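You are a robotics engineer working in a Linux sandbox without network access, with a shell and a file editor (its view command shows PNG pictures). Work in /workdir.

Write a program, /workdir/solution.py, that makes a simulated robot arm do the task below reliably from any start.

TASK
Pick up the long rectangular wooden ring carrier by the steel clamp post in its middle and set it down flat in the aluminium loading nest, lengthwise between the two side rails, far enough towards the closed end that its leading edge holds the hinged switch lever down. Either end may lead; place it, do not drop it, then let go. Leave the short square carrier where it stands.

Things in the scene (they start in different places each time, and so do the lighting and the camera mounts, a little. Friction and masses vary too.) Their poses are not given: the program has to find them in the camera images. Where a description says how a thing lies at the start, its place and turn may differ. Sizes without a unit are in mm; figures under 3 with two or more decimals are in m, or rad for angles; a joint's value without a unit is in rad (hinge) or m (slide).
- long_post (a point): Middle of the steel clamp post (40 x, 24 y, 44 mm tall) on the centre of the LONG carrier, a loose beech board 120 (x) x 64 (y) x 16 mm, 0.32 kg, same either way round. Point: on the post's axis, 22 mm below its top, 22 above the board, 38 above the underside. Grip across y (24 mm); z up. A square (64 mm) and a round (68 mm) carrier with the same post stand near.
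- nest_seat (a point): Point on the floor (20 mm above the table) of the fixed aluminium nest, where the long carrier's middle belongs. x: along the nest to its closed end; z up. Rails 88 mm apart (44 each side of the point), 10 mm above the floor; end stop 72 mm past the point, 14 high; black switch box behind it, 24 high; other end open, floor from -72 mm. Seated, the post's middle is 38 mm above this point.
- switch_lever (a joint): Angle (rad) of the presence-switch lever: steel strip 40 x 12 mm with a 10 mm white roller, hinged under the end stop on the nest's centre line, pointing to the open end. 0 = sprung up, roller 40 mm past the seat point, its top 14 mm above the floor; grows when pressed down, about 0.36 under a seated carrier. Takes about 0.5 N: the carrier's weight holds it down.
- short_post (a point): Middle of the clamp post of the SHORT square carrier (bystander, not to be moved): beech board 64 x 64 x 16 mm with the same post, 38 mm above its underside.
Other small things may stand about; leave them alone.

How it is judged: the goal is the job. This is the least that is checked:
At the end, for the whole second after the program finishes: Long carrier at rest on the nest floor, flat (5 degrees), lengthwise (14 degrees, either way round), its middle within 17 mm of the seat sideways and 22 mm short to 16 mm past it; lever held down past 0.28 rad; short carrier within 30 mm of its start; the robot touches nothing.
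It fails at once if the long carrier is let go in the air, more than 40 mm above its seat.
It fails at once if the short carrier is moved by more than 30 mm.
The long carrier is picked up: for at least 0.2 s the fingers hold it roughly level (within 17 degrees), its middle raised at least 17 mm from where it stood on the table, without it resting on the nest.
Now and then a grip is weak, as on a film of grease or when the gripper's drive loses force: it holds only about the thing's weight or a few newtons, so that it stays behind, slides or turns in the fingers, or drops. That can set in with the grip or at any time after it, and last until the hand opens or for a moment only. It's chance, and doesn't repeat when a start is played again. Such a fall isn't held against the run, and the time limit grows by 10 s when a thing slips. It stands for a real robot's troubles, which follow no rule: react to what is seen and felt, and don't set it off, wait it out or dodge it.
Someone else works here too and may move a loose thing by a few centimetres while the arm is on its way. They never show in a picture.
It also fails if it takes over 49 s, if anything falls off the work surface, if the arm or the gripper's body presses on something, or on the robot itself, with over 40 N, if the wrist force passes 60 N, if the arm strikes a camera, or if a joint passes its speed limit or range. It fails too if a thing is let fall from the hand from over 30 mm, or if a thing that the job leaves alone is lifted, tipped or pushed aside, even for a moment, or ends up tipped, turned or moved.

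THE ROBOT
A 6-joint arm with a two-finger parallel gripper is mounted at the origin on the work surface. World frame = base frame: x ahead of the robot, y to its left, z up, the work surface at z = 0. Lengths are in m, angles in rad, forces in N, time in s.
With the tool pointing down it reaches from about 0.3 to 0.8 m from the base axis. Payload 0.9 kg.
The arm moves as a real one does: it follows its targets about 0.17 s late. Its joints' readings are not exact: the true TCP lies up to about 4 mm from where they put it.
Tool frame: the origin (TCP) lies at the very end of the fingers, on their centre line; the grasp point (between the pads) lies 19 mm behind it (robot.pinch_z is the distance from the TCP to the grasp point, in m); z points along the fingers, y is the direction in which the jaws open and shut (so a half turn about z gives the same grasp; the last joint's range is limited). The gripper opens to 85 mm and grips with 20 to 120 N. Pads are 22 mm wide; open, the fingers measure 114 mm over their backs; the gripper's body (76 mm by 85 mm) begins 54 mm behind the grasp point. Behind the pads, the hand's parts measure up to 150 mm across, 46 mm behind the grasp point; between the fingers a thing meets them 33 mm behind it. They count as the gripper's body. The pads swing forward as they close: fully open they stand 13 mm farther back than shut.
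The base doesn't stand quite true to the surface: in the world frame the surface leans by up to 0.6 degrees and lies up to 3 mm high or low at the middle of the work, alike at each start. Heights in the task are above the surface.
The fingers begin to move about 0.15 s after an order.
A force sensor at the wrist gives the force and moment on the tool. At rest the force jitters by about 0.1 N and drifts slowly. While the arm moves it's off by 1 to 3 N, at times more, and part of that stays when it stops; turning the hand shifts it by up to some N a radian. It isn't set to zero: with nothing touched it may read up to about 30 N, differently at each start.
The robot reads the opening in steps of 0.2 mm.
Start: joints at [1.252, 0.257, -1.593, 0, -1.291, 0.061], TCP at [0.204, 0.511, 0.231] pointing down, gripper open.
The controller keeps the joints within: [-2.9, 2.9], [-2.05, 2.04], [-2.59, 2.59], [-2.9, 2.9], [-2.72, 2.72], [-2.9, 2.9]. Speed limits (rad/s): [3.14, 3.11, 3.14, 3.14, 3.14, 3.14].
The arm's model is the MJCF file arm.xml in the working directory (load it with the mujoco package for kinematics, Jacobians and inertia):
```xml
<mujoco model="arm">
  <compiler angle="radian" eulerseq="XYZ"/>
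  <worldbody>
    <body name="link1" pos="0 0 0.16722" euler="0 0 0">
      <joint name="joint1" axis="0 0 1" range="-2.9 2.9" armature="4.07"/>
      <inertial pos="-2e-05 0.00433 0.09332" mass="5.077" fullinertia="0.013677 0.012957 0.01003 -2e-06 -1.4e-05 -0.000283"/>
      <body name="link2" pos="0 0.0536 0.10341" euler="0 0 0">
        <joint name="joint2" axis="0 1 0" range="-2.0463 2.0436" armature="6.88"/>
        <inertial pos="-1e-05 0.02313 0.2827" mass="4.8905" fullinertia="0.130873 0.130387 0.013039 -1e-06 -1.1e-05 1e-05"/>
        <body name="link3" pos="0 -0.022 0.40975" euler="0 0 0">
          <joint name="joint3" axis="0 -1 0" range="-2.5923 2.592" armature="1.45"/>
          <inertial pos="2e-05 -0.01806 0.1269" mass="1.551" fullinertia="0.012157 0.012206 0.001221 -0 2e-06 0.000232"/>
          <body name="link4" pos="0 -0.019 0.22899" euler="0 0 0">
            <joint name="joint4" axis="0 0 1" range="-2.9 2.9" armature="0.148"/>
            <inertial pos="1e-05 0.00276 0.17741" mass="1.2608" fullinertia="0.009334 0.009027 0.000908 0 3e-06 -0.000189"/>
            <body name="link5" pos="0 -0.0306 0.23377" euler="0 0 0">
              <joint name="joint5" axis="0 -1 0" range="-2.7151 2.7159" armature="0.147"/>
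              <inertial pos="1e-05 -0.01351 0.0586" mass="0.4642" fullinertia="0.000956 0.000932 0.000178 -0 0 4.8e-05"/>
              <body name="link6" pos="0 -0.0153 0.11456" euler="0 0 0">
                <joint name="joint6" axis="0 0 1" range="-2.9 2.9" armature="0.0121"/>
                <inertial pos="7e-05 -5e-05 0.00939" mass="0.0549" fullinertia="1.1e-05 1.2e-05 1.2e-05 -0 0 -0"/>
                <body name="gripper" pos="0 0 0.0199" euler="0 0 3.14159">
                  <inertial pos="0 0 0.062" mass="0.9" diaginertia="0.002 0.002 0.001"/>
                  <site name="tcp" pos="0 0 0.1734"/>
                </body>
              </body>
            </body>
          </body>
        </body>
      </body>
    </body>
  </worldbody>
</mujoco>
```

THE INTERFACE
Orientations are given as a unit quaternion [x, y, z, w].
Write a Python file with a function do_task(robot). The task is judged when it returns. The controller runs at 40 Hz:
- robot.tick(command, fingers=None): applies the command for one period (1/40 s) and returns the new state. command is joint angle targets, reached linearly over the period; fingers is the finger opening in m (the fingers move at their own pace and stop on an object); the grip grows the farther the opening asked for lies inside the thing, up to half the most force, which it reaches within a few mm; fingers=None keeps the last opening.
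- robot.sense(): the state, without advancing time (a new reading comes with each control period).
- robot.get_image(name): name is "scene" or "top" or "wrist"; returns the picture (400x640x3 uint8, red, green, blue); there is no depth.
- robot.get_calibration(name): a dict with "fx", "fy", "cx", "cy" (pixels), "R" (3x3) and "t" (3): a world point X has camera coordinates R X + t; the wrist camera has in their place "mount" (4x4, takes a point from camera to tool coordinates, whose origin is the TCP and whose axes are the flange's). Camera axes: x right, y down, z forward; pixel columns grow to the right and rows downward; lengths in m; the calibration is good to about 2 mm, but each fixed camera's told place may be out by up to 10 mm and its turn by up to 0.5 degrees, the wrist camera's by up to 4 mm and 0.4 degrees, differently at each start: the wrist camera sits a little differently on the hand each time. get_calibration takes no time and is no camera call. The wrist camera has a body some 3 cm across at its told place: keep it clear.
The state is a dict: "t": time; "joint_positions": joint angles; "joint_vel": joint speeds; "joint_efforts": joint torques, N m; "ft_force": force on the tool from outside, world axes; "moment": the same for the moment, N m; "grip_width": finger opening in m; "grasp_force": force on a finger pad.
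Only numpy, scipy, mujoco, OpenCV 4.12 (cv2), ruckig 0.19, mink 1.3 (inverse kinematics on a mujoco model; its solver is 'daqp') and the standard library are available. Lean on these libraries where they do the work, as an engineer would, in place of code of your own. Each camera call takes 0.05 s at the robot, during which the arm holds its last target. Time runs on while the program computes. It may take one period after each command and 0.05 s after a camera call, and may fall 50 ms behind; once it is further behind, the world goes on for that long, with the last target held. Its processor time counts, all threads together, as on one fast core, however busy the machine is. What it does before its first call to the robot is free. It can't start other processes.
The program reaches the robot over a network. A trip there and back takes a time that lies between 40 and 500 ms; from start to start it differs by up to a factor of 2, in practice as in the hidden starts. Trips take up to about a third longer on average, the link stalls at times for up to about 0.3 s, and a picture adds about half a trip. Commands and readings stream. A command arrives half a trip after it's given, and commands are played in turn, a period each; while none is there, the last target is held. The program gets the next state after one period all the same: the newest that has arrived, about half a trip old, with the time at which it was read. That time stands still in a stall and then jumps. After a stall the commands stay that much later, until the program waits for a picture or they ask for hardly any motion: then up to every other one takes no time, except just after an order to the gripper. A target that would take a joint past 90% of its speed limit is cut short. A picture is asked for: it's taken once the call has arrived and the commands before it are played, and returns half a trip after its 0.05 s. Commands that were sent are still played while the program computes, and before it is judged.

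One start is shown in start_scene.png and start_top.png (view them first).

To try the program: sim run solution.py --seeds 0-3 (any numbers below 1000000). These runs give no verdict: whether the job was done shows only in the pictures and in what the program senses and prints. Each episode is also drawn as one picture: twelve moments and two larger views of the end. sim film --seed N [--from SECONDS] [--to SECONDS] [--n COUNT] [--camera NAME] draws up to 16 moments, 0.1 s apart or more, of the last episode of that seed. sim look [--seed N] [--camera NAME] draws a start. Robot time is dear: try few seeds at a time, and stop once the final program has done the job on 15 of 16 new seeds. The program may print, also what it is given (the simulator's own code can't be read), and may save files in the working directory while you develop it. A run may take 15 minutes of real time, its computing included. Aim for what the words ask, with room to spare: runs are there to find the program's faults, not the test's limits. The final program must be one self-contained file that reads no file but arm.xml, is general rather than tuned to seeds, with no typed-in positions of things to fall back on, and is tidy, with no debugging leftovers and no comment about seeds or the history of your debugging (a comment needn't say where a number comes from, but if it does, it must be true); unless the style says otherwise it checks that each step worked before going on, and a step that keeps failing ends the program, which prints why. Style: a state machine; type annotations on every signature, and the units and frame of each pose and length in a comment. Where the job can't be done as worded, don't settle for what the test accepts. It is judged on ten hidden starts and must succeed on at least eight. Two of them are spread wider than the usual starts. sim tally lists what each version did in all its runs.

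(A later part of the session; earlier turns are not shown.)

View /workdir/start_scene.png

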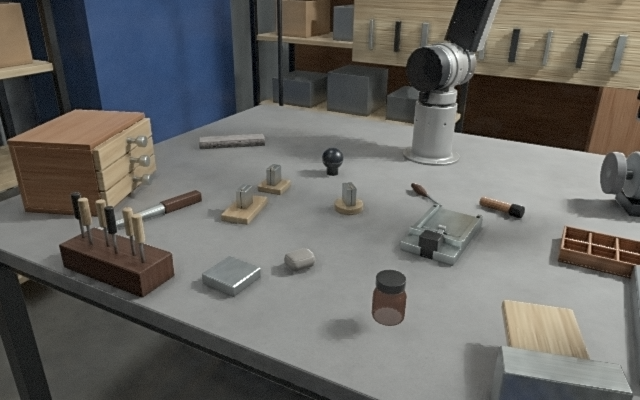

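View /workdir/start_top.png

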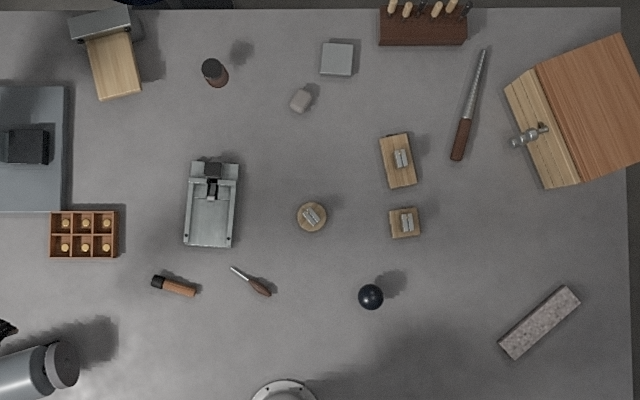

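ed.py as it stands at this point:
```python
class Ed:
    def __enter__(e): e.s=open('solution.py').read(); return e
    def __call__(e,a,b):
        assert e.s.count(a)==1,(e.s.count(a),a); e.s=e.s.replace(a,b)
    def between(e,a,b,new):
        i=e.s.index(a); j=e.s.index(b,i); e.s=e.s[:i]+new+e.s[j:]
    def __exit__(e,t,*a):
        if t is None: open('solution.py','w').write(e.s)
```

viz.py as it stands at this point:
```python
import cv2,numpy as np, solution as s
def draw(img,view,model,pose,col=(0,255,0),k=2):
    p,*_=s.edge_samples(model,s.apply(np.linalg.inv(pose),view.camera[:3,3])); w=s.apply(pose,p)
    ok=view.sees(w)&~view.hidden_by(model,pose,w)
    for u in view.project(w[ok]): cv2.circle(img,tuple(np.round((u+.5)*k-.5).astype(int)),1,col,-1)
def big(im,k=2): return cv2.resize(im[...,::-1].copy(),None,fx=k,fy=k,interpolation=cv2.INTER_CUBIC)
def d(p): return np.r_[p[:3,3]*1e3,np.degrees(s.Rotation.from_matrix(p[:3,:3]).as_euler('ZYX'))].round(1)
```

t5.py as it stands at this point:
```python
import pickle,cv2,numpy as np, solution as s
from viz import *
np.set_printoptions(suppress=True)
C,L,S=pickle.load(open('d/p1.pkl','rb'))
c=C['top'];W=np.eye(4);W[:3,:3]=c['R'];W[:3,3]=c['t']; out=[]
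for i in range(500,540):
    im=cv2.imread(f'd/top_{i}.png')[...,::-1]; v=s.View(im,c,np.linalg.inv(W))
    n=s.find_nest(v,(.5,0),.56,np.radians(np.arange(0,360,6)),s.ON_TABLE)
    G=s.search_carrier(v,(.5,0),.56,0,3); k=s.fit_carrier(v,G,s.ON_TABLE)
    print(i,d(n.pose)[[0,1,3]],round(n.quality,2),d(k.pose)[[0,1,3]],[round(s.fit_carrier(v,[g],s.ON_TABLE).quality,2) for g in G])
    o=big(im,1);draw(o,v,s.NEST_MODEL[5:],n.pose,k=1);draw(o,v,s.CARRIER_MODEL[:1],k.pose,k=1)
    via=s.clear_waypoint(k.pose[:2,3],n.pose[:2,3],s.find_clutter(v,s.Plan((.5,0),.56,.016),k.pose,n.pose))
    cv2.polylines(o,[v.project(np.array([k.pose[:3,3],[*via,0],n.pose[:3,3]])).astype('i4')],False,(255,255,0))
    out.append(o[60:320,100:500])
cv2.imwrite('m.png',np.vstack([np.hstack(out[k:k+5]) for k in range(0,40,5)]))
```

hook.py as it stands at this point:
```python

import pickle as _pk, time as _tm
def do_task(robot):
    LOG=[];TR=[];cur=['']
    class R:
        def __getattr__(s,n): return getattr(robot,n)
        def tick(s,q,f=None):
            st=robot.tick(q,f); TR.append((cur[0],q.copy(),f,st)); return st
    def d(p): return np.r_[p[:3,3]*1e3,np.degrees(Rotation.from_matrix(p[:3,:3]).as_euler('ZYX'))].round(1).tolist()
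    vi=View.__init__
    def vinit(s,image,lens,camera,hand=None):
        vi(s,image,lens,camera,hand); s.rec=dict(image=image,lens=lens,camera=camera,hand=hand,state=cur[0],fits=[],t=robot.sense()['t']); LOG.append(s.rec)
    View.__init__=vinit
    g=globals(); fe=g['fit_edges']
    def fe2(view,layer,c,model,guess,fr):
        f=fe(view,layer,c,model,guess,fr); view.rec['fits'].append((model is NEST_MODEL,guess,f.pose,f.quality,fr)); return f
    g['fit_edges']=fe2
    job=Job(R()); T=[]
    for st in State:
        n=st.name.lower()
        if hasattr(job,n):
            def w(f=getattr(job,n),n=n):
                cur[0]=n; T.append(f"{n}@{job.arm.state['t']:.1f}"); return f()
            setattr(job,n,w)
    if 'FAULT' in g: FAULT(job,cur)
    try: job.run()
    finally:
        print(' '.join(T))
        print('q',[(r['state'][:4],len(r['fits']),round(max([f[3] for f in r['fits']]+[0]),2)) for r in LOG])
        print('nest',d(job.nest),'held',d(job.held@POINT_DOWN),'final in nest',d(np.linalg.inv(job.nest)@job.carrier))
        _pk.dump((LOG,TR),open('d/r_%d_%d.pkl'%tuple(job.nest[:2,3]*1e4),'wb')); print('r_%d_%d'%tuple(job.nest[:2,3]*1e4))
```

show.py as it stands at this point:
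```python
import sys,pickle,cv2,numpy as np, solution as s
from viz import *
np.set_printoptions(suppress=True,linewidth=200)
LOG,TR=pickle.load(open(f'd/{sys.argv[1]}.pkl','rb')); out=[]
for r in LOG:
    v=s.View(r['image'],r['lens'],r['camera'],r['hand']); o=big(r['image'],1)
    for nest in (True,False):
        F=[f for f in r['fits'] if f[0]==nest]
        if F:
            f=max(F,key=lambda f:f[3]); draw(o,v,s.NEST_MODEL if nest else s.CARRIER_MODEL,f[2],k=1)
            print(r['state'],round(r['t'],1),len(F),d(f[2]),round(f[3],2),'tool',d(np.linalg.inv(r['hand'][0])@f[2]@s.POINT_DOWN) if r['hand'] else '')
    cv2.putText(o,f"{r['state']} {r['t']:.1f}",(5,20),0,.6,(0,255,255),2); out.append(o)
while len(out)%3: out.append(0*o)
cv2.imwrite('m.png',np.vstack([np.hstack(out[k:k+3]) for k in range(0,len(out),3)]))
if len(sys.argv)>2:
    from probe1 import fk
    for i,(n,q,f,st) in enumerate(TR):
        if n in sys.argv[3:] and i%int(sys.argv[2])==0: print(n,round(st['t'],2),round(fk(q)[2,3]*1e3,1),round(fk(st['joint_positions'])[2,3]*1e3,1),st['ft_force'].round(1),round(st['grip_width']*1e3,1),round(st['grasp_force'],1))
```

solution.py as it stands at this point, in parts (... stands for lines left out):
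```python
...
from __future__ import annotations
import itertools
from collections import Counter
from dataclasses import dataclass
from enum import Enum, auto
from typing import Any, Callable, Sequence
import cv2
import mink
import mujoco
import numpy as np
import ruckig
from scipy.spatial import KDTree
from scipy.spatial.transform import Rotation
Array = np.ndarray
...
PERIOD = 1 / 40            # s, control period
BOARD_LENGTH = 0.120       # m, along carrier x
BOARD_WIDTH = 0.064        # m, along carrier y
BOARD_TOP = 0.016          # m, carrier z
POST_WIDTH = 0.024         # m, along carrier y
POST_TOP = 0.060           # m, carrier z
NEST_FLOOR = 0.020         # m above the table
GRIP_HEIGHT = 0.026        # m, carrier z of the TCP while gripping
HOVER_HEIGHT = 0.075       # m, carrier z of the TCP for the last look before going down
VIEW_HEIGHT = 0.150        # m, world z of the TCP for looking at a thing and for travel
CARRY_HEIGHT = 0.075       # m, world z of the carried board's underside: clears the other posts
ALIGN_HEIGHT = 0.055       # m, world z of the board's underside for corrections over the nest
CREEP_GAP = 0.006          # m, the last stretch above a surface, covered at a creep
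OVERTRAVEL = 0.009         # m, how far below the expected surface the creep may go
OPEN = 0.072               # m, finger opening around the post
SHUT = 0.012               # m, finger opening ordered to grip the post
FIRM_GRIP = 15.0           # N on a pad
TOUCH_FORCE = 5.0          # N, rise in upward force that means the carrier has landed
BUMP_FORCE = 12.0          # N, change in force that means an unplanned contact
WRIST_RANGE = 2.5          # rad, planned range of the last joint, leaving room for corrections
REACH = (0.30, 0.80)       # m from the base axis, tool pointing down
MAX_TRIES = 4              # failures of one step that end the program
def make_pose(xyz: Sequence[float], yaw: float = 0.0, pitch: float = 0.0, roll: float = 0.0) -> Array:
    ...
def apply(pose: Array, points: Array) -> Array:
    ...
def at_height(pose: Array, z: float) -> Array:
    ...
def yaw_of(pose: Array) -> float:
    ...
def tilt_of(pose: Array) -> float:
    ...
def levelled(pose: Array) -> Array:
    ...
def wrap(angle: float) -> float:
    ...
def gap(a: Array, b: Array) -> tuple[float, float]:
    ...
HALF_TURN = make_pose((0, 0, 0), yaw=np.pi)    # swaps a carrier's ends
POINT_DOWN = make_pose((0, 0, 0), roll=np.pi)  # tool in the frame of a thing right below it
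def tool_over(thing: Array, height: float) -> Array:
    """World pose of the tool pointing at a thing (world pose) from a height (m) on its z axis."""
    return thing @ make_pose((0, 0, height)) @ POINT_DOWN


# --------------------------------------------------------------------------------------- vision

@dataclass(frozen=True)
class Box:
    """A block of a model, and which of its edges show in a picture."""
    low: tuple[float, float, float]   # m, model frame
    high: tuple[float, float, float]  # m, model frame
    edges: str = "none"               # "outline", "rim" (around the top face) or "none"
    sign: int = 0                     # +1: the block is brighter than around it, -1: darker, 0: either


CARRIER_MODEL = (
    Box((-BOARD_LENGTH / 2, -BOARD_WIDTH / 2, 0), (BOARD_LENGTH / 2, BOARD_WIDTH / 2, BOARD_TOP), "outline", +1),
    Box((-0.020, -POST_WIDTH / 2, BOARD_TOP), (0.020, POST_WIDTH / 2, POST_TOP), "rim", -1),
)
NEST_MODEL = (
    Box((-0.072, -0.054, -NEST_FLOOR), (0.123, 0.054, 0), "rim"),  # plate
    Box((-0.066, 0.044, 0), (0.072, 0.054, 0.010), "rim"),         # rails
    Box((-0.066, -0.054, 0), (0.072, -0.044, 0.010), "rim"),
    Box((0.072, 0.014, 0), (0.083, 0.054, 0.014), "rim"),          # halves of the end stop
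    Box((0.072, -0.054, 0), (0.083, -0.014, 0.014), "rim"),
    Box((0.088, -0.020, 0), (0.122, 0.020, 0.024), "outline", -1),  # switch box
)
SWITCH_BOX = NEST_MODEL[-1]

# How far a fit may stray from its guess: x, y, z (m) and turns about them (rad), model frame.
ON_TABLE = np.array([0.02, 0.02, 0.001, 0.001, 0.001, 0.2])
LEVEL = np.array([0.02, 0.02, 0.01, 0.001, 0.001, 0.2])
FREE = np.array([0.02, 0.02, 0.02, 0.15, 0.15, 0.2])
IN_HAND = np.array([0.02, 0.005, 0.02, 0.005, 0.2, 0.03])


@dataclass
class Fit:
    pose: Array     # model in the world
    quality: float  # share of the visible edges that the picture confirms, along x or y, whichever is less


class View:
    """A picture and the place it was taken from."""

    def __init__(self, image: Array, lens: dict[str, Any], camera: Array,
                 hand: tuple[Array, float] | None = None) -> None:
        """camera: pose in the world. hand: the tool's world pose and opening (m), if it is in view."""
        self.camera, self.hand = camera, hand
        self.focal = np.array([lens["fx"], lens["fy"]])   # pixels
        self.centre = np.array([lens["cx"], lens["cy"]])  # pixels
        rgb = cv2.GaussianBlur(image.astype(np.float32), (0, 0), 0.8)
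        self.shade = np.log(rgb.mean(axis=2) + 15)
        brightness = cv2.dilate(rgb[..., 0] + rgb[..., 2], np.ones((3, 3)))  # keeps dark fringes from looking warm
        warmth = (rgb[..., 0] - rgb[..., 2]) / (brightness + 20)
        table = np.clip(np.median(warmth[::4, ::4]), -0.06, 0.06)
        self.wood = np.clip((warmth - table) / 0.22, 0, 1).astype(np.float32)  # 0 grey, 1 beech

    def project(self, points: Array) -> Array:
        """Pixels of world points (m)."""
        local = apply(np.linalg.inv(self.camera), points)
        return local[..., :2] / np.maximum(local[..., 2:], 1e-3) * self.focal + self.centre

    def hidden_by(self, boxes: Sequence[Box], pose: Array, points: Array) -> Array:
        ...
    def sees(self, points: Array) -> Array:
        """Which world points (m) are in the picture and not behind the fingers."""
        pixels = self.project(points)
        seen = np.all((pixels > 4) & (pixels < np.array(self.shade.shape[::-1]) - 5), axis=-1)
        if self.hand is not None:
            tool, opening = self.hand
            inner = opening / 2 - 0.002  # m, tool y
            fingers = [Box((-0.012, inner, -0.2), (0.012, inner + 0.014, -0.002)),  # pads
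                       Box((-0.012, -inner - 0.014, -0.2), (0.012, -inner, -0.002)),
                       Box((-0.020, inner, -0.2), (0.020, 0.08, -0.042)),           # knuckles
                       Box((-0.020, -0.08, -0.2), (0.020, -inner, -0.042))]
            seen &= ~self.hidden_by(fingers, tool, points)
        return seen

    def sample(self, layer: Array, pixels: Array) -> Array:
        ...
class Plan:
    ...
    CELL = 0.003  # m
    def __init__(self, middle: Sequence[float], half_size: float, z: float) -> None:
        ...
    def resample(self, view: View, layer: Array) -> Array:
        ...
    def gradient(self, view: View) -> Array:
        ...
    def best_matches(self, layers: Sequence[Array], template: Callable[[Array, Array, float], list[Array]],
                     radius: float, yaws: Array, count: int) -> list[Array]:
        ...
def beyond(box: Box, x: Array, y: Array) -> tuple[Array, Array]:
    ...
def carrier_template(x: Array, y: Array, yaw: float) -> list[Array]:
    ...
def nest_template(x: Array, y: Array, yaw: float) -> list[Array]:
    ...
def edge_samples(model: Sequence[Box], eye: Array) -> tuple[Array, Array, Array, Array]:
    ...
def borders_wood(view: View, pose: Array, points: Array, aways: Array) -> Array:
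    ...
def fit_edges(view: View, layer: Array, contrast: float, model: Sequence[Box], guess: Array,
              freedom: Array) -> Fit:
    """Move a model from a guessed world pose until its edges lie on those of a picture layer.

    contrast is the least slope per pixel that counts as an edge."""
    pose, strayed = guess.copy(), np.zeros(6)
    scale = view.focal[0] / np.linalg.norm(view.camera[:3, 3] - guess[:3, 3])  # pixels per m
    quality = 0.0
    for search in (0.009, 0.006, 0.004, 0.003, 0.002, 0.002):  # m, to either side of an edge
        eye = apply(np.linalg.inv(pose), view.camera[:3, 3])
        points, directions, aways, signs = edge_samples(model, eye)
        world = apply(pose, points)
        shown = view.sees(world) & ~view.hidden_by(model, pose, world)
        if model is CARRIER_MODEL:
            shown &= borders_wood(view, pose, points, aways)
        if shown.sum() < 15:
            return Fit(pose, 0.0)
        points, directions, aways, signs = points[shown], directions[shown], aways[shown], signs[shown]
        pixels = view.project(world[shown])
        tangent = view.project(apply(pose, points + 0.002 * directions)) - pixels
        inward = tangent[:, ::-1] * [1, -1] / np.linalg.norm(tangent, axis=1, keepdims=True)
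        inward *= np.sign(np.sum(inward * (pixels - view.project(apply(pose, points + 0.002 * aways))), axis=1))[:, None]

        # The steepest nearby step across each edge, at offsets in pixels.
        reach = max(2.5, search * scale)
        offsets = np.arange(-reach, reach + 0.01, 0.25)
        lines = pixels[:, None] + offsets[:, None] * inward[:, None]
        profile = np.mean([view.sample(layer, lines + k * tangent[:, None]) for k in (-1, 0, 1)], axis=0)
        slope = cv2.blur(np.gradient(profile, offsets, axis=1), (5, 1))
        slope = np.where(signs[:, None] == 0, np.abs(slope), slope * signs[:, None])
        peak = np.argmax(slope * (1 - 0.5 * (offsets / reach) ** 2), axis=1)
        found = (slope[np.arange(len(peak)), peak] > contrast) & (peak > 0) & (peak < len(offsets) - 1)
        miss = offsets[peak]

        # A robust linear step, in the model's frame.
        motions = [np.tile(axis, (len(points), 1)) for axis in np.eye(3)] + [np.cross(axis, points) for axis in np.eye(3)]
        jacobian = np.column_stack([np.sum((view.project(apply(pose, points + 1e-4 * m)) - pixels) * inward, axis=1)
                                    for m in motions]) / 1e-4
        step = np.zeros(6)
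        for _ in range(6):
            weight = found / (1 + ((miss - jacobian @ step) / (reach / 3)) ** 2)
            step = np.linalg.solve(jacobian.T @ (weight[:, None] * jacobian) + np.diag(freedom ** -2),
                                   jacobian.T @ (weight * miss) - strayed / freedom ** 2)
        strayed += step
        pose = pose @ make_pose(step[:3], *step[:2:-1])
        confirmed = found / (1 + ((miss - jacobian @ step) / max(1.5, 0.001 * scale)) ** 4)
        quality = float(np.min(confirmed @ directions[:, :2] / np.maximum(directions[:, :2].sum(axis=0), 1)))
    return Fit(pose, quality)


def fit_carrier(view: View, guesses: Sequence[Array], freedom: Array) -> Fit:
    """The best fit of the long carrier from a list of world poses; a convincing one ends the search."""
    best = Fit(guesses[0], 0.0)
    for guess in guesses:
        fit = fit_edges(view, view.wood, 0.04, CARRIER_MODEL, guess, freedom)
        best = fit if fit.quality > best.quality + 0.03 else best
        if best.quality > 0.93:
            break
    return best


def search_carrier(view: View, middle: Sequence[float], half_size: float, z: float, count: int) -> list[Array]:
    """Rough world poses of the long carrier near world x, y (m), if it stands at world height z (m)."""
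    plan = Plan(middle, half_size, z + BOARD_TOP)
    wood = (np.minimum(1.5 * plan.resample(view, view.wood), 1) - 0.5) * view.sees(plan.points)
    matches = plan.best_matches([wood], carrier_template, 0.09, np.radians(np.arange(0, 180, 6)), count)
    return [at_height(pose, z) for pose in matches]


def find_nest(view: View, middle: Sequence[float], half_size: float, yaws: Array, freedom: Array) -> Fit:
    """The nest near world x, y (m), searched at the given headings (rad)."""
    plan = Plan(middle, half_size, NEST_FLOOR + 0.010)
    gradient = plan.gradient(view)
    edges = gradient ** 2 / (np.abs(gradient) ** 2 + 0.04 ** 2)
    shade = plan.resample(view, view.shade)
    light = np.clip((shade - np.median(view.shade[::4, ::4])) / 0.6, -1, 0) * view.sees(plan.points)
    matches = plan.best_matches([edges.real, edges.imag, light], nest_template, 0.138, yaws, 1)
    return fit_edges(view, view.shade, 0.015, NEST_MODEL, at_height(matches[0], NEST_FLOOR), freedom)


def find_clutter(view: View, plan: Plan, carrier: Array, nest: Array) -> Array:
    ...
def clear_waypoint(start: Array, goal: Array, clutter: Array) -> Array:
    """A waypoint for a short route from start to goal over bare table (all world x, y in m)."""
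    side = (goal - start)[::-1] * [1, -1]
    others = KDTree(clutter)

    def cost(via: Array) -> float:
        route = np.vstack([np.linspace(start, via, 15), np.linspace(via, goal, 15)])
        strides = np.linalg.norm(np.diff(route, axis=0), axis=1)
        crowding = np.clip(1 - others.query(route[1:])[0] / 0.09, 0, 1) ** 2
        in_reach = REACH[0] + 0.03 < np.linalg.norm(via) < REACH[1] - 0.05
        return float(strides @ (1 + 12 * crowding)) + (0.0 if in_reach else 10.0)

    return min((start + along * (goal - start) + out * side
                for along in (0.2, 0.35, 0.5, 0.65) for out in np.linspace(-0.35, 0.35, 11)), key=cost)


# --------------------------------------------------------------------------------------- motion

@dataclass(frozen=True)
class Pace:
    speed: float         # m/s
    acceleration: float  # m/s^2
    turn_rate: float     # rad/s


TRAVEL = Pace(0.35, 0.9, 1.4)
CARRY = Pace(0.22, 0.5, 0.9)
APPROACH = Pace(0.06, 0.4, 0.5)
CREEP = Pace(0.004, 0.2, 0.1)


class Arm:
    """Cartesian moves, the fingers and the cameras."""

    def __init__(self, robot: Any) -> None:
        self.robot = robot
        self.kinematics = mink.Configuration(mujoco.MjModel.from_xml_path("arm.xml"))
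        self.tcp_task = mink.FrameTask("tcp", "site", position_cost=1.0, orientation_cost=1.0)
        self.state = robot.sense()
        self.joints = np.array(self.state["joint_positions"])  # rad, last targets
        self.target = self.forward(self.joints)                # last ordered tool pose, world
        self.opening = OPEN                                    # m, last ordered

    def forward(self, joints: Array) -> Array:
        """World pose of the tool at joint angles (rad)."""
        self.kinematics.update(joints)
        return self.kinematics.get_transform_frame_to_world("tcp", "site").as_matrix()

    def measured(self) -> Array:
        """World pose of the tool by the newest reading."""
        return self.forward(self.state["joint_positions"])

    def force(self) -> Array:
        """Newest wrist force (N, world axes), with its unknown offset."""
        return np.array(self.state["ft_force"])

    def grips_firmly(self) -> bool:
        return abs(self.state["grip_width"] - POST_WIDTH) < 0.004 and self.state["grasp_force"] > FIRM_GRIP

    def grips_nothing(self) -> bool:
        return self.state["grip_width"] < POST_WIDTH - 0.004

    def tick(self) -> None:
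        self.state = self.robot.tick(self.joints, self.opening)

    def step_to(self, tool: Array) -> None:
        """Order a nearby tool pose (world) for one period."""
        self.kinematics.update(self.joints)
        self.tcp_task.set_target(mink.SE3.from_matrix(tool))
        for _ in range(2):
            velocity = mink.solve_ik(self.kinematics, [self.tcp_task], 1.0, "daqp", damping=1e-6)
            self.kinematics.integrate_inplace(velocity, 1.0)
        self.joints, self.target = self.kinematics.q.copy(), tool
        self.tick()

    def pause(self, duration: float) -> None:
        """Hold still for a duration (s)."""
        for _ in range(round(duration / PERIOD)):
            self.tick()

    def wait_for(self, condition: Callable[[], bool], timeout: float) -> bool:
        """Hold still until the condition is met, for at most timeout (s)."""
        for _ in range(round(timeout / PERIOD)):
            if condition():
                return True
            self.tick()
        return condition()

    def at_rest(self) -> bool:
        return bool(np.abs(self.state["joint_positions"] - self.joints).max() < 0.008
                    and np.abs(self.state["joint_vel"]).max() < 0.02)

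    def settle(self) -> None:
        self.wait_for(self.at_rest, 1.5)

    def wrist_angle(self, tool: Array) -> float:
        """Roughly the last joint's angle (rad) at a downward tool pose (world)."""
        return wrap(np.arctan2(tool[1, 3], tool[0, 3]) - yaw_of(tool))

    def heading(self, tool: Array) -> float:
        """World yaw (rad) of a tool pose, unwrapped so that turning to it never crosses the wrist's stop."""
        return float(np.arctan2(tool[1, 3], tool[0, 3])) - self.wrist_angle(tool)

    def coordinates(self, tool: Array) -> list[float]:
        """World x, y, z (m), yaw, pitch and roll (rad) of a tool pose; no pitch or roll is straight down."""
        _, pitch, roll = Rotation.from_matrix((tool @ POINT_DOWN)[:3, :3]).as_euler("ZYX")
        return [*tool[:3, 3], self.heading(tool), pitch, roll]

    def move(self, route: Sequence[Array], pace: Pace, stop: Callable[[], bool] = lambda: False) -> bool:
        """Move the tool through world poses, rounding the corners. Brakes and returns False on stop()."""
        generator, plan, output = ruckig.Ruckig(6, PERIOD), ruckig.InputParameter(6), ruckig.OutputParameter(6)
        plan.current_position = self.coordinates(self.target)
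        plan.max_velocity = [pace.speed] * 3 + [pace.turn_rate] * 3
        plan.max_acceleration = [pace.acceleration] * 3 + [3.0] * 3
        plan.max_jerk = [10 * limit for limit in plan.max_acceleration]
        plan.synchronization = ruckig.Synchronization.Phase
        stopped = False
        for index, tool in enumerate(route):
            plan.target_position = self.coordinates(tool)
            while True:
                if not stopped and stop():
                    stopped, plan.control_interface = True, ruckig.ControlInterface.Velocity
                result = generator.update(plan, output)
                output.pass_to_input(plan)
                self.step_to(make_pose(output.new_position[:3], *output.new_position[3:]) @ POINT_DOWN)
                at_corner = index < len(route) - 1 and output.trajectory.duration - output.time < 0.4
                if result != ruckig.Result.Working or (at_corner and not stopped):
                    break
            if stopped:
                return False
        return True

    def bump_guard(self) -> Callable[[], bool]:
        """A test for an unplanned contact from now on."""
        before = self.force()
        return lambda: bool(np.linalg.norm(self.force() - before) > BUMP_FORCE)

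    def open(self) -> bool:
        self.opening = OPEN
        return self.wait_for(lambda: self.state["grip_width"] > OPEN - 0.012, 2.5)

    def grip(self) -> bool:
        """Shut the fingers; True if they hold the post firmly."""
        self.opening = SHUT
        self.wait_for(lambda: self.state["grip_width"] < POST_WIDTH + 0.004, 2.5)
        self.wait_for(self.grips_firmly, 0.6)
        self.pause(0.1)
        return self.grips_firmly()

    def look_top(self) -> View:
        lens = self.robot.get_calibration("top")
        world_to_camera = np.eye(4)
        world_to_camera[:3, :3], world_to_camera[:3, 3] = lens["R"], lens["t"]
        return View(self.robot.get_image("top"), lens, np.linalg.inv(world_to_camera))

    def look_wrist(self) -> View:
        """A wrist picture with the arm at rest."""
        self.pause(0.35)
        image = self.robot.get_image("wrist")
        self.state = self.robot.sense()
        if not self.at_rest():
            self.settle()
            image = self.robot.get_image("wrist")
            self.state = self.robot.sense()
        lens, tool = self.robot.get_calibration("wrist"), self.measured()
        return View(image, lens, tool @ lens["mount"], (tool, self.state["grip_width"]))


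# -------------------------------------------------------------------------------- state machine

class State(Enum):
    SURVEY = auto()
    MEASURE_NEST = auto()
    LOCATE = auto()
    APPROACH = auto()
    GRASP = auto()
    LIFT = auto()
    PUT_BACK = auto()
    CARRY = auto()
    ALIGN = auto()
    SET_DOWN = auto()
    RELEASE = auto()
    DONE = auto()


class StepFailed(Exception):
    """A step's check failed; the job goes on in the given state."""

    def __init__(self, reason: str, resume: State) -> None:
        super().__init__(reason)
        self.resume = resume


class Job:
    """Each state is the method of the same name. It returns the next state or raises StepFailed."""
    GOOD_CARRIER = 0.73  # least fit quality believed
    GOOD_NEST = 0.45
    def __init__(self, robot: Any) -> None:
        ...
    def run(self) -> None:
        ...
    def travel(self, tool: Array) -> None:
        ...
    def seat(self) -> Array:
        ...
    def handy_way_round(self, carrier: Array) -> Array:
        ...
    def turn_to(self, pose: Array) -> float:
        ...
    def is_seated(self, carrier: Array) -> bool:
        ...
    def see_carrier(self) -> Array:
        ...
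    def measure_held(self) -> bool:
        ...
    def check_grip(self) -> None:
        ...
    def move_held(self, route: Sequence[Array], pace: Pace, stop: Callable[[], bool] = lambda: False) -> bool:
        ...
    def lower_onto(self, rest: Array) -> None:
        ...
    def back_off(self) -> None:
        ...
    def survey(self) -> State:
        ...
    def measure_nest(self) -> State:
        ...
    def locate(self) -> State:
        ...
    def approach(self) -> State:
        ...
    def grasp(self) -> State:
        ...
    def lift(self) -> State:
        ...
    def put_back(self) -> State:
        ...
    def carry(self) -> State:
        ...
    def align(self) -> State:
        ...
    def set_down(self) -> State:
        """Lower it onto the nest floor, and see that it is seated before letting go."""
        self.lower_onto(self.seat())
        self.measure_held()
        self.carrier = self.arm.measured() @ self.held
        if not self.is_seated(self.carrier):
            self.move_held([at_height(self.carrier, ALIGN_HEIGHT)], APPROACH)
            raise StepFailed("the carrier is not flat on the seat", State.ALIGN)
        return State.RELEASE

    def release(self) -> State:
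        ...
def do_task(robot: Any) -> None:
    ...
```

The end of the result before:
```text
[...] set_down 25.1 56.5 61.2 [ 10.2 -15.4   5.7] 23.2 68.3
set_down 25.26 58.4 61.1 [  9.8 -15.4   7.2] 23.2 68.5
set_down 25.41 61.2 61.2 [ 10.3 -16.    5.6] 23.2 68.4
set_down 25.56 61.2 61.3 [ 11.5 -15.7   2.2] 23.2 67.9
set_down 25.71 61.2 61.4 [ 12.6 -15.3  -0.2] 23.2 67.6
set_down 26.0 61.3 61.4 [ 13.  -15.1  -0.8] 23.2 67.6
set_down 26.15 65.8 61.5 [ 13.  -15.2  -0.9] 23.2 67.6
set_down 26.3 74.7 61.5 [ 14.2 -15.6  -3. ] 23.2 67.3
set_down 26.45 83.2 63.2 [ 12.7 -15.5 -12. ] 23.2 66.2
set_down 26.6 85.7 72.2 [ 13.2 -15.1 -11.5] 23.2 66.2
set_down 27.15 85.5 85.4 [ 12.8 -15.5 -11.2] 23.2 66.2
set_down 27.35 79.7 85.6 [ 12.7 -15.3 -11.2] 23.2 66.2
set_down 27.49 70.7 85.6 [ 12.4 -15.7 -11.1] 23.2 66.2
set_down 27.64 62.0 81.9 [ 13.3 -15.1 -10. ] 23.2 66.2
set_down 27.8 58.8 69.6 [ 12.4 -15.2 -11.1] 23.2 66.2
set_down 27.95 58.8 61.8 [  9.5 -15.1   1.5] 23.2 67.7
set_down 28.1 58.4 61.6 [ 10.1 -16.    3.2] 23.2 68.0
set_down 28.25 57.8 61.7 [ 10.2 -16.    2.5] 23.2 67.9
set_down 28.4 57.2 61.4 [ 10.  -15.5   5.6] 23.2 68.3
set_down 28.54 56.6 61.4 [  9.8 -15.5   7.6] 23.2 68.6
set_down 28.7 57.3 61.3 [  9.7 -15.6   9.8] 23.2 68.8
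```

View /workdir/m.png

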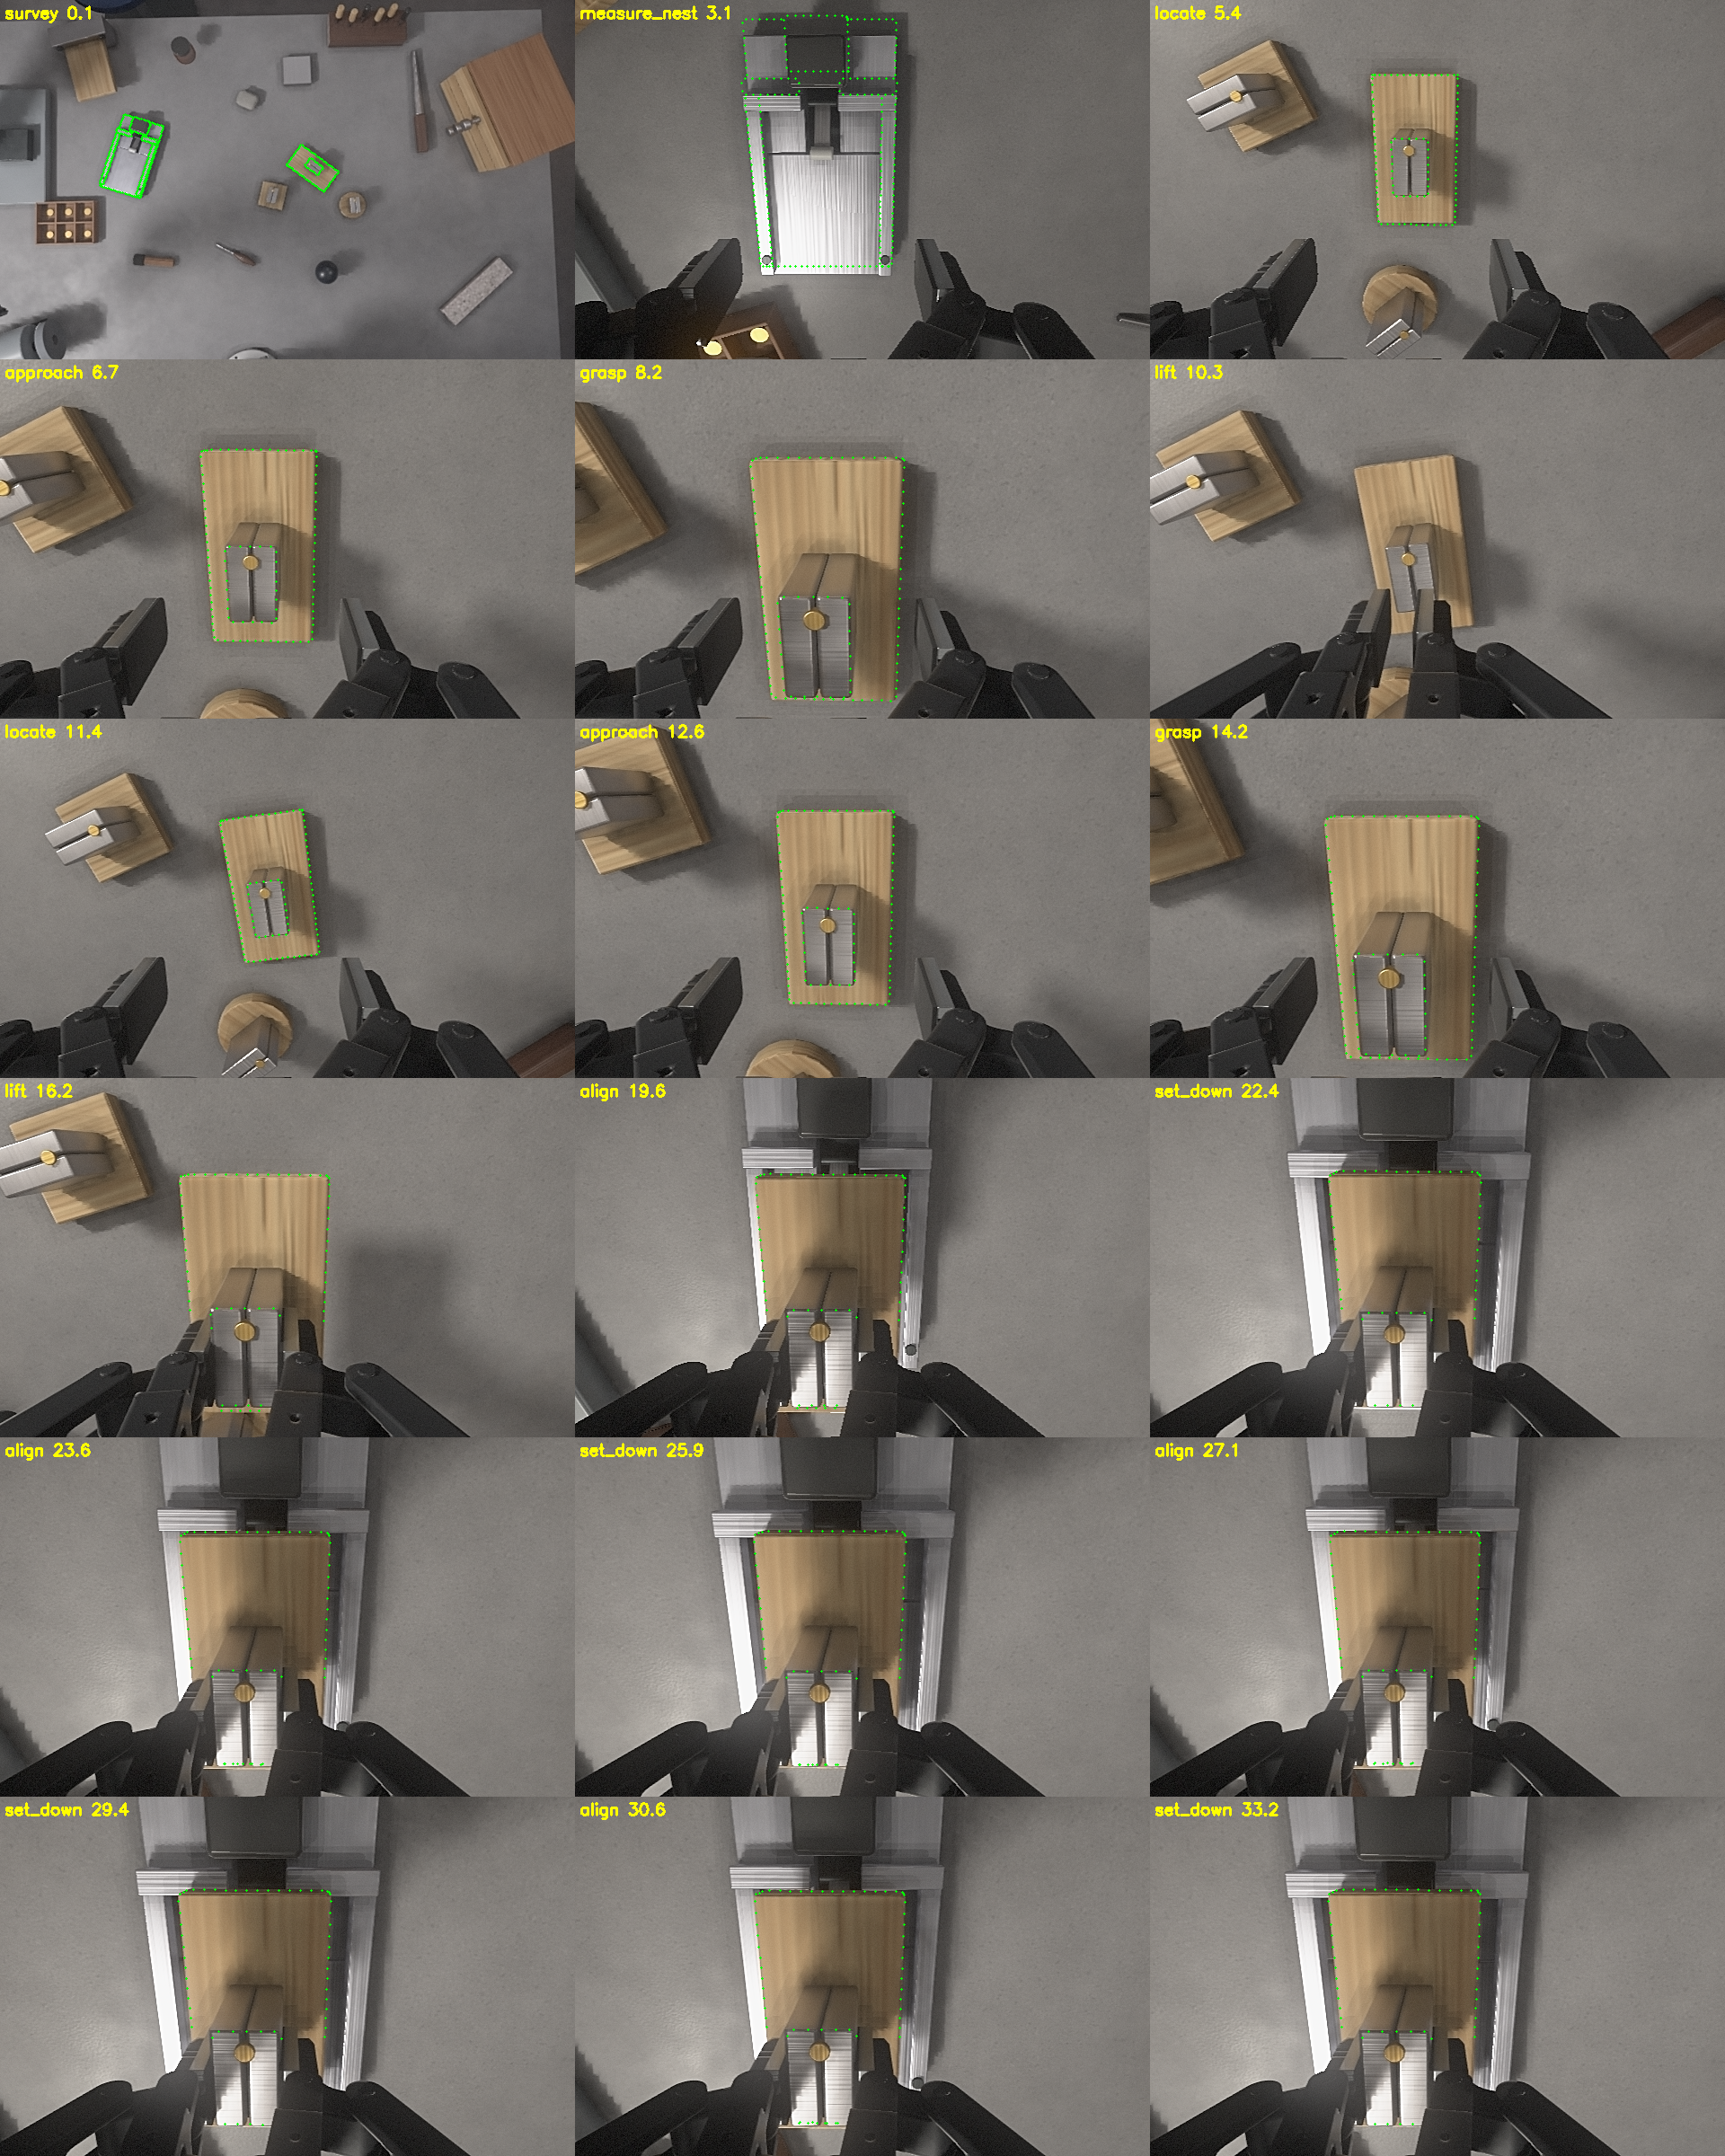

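```bash
cd /workdir; python - <<'E'
from ed import Ed
with Ed() as r:
    r.between("    def __init__(self, image: Array","        self.focal",'''    def __init__(self, image: Array, lens: dict[str, Any], camera: Array) -> None:
        """camera: its pose in the world."""
        self.camera = camera
        self.blockers: list[tuple[Sequence[Box], Array]] = []  # models in the way, with their world poses
''')
    r.between("        if self.hand is not None:","        return seen",'''        for boxes, pose in self.blockers:
            seen &= ~self.hidden_by(boxes, pose, points)
''')
    r("are in the picture and not behind the fingers.","are in the picture and not behind a blocker.")
    r('''@dataclass
class Fit:''','''def finger_model(opening: float) -> list[Box]:
    """The pads and knuckles (m, tool frame) at a finger opening (m)."""
    inner = opening / 2 - 0.002
    return [Box((-0.012, inner, -0.2), (0.012, inner + 0.014, -0.002)),
            Box((-0.012, -inner - 0.014, -0.2), (0.012, -inner, -0.002)),
            Box((-0.020, inner, -0.2), (0.020, 0.08, -0.042)),
            Box((-0.020, -0.08, -0.2), (0.020, -inner, -0.042))]


@dataclass
class Fit:''')
    r('''        return View(image, lens, tool @ lens["mount"], (tool, self.state["grip_width"]))
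''','''        view = View(image, lens, tool @ lens["mount"])
        view.blockers.append((finger_model(self.state["grip_width"]), tool))
        return view
''')
    r('''def find_nest(''','''def fit_nest(view: View, guess: Array, freedom: Array) -> Fit:
    """The best fit of the nest around a world pose. Its parallel edges can be taken for one another,
    so the fit is started from several places."""
    shifts = [(0, 0), (-0.006, 0), (0.006, 0), (-0.012, 0), (0.012, 0), (0, -0.008), (0, 0.008)]  # m, nest frame
    return max((fit_edges(view, view.shade, 0.015, NEST_MODEL, guess @ make_pose((x, y, 0)), freedom)
                for x, y in shifts), key=lambda fit: fit.quality)


def find_nest(''')
    r("    return fit_edges(view, view.shade, 0.015, NEST_MODEL, at_height(matches[0], NEST_FLOOR), freedom)","    return fit_nest(view, at_height(matches[0], NEST_FLOOR), freedom)")
    r("GOOD_NEST = 0.45","GOOD_NEST = 0.58")
    r("ON_TABLE = ","KNOWN_HEIGHT = ")
    r.s=r.s.replace("ON_TABLE","KNOWN_HEIGHT")
    r("    SET_DOWN = auto()\n","    SET_DOWN = auto()\n    RECHECK_NEST = auto()\n")
    r('''not flat on the seat", State.ALIGN)
        return State.RELEASE
''','''not flat on the seat", State.RECHECK_NEST)
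        return State.RELEASE

    def recheck_nest(self) -> State:
        """After a miss, measure the nest again from what shows past the held carrier."""
        view = self.arm.look_wrist()
        view.blockers.append((CARRIER_MODEL, self.arm.measured() @ self.held))
        nest = fit_nest(view, self.nest, KNOWN_HEIGHT)
        if nest.quality >= self.GOOD_NEST:
            self.nest = levelled(nest.pose)
        self.move_held([at_height(self.seat(), ALIGN_HEIGHT)], APPROACH, self.arm.bump_guard())
        return State.ALIGN
''')
E
sed -i 's/def vinit(s,image,lens,camera,hand=None):/def vinit(s,image,lens,camera):/; s/vi(s,image,lens,camera,hand);/vi(s,image,lens,camera); hand=(job.arm.measured(),job.arm.state["grip_width"]) if "mount" in lens else None;/' hook.py
cat >> viz.py <<'E'
def mkview(r):
    v=s.View(r['image'],r['lens'],r['camera'])
    if r['hand']: v.blockers.append((s.finger_model(r['hand'][1]),r['hand'][0]))
    return v
E
sed -i "s/s.View(r\['image'\],r\['lens'\],r\['camera'\],r\['hand'\])/mkview(r)/" show.py; sed -i s/ON_TABLE/KNOWN_HEIGHT/g t5.py
cat > t6.py <<'E'
import glob,time,pickle,numpy as np, solution as s
from viz import *
np.set_printoptions(suppress=True,linewidth=200)
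for n in sorted(glob.glob('d/r_*')):
    LOG=pickle.load(open(n,'rb'))[0]; top=LOG[0]['fits'][0][2]; v=mkview(LOG[1]); t=time.process_time()
    f=s.find_nest(v,top[:2,3],.16,s.yaw_of(top)+np.radians(np.arange(-9,10,3)),s.LEVEL); t=time.process_time()-t
    Q=[(lambda g:(round(g.quality,2),round(s.gap(g.pose,f.pose)[0]*1e3)))(s.fit_edges(v,v.shade,.015,s.NEST_MODEL,f.pose@s.make_pose((x,y,0)),s.LEVEL)) for x,y in((.011,0),(-.011,0),(0,.01),(0,-.01))]
    print(n,d(f.pose)[:4],round(f.quality,2),round(t,2),Q)
    for r in [r for r in LOG if r['state']=='align' and r['fits']][:2]:
        v=mkview(r); v.blockers.append((s.CARRIER_MODEL,max(r['fits'],key=lambda f:f[3])[2]))
        g=s.fit_nest(v,f.pose@s.make_pose((.011,0,0)),s.KNOWN_HEIGHT); print('     recheck',d(np.linalg.inv(f.pose)@g.pose)[:4],round(g.quality,2))
E
python t6.py; python t5.py | awk '{print $0}' | grep -o '\] 0\.[0-9]* \[' | sort | head -3
```

```text
d/r_4200_2643.pkl [420.1 264.3  18.2  18.4] 0.9 0.29 [(0.47, 11), (0.61, 12), (0.67, 5), (0.59, 10)]
     recheck [-0.4  0.2  0.7  0.2] 0.82
d/r_4416_2418.pkl [441.7 241.8  19.1   3.7] 0.87 0.27 [(0.48, 11), (0.45, 11), (0.53, 10), (0.68, 11)]
     recheck [ 0.1  0.6  1.9 -0.1] 0.76
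d/r_4454_2605.pkl [445.5 260.5  17.9 -10.4] 0.83 0.33 [(0.49, 11), (0.43, 11), (0.65, 11), (0.61, 11)]
     recheck [-0.2  0.3  2.7 -0. ] 0.76
d/r_4799_2976.pkl [480.  297.6  19.7  11.4] 0.72 0.3 [(0.48, 11), (0.55, 11), (0.58, 11), (0.59, 11)]
     recheck [-0.6  0.8  1.2 -0.1] 0.77
d/r_4803_2862.pkl [480.4 286.3  16.4  -8.4] 0.71 0.31 [(0.51, 11), (0.5, 3), (0.52, 11), (0.62, 10)]
     recheck [-0.8  0.5  0.9 -0.1] 0.81
d/r_4810_2879.pkl [481.  287.9  21.2  -4.7] 0.76 0.27 [(0.54, 11), (0.52, 11), (0.49, 11), (0.59, 11)]
     recheck [-0.7  0.6  1.5  0.2] 0.82
     recheck [-0.2  0.2  2.2  0.2] 0.84
d/r_5036_3119.pkl [503.7 311.9  16.4  11.7] 0.77 0.29 [(0.54, 11), (0.43, 12), (0.63, 10), (0.61, 12)]
d/r_5038_3123.pkl [503.8 312.3  17.6  11.8] 0.78 0.29 [(0.52, 11), (0.44, 12), (0.67, 10), (0.62, 12)]
     recheck [-0.8  0.1  3.1 -0.2] 0.74
d/r_5740_3044.pkl [563.6 308.1  20.  -18.3] 0.68 0.27 [(0.49, 11), (0.41, 11), (0.59, 11), (0.55, 10)]
     recheck [-0.3  0.5  1.  -0. ] 0.81
     recheck [-0.1  0.8  1.4 -0. ] 0.84
d/r_5745_2531.pkl [574.5 253.   14.9 -16.3] 0.8 0.29 [(0.58, 11), (0.45, 12), (0.58, 11), (0.61, 11)]
     recheck [-0.5  0.3  4.   0.2] 0.78
] 0.76 [
] 0.79 [
] 0.83 [
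```

```bash
cd /workdir; cp solution.py keep.py; python - <<'E'
from ed import Ed
with Ed() as r:
    r("        found = (slope[np.arange(len(peak)), peak] > contrast) &","        strength = slope[np.arange(len(peak)), peak] / contrast\n        found = (strength > 1) &")
    r("    return Fit(pose, quality)","    return Fit(pose, quality, float(np.mean(confirmed * np.tanh(strength / 6))))")
    r("    quality: float  #","    quality: float = 0.0  #")
    r("whichever is less\n","whichever is less\n    support: float = 0.0  # like quality, but over all edges and counting faint ones for less\n")
    r("    pose: Array     # model","    pose: Array           # model")
    r("return Fit(pose, 0.0)","return Fit(pose)")
    r("Fit(guesses[0], 0.0)","Fit(guesses[0])")
    r("key=lambda fit: fit.quality)\n\n\ndef find_nest","key=lambda fit: fit.support)\n\n\ndef find_nest")
    r("    quality = 0.0\n    for search","    for search")
    r.between("        confirmed = found /","    return Fit(pose, quality,",'''
    confirmed = found / (1 + ((miss - jacobian @ step) / max(1.5, 0.001 * scale)) ** 4)
    quality = float(np.min(confirmed @ directions[:, :2] / np.maximum(directions[:, :2].sum(axis=0), 1)))
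''')
E
sed -i 's/round(g.quality,2),round(s.gap/round(g.support,2),round(s.gap/; s/round(f.quality,2),round(t,2)/round(f.quality,2),round(f.support,2)/' t6.py; python t6.py; python t5.py > t5.txt; grep -o '\] 0\.[0-9]* \[' t5.txt| sort | head -3; head -5 t5.txt
```

```text
d/r_4200_2643.pkl [420.1 264.3  18.2  18.4] 0.89 0.87 [(0.58, 11), (0.66, 12), (0.41, 8), (0.53, 10)]
     recheck [-0.3  0.1  0.6  0.2] 0.82
d/r_4416_2418.pkl [441.7 241.8  19.1   3.7] 0.87 0.77 [(0.57, 11), (0.55, 11), (0.45, 10), (0.59, 11)]
     recheck [ 0.1  0.6  1.8 -0.1] 0.76
d/r_4454_2605.pkl [445.5 260.5  17.9 -10.4] 0.83 0.78 [(0.62, 11), (0.6, 11), (0.52, 11), (0.58, 11)]
     recheck [-0.2  0.3  2.7 -0. ] 0.76
d/r_4799_2976.pkl [480.  297.6  19.7  11.4] 0.72 0.74 [(0.55, 11), (0.53, 11), (0.44, 11), (0.48, 11)]
     recheck [-0.6  0.8  1.2 -0.1] 0.77
d/r_4803_2862.pkl [480.4 286.3  16.4  -8.4] 0.71 0.76 [(0.55, 11), (0.58, 3), (0.43, 11), (0.5, 10)]
     recheck [-0.8  0.5  0.9 -0.1] 0.81
d/r_4810_2879.pkl [481.  287.9  21.2  -4.7] 0.76 0.82 [(0.65, 11), (0.61, 11), (0.49, 11), (0.5, 11)]
     recheck [-0.7  0.6  1.5  0.2] 0.82
     recheck [-0.2  0.2  2.2  0.2] 0.84
d/r_5036_3119.pkl [503.7 311.9  16.3  11.7] 0.77 0.73 [(0.57, 11), (0.53, 12), (0.52, 10), (0.55, 12)]
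d/r_5038_3123.pkl [503.8 312.3  17.6  11.8] 0.78 0.73 [(0.57, 11), (0.53, 12), (0.52, 10), (0.53, 12)]
     recheck [-0.8  0.1  3.2 -0.2] 0.73
d/r_5740_3044.pkl [563.6 308.1  20.  -18.3] 0.68 0.78 [(0.63, 11), (0.57, 11), (0.54, 11), (0.49, 10)]
     recheck [-0.3  0.5  1.  -0. ] 0.81
     recheck [-0.1  0.8  1.4 -0. ] 0.84
d/r_5745_2531.pkl [574.5 253.   14.9 -16.3] 0.79 0.75 [(0.63, 11), (0.6, 12), (0.44, 11), (0.49, 11)]
     recheck [-0.5  0.2  3.9  0.2] 0.78
] 0.76 [
] 0.78 [
] 0.83 [
500 [642.7 127.7  -5.4] 0.96 [ 671.  -156.2    4.3] [0.91, 0.55, 0.56]
501 [553.8 202.3   0.5] 0.89 [ 444.  -356.3   84.6] [0.89, 0.53, 0.25]
502 [529.  101.6  -3.3] 0.89 [534.7 -29.3 162.4] [0.95, 0.59, 0.37]
503 [534.2 241.7   0.8] 0.9 [621.5 -24.8  60.6] [0.95, 0.44, 0.36]
504 [508.6 141.9   7.2] 0.87 [602.8 -62.1  34.5] [0.92, 0.65, 0.3]
```

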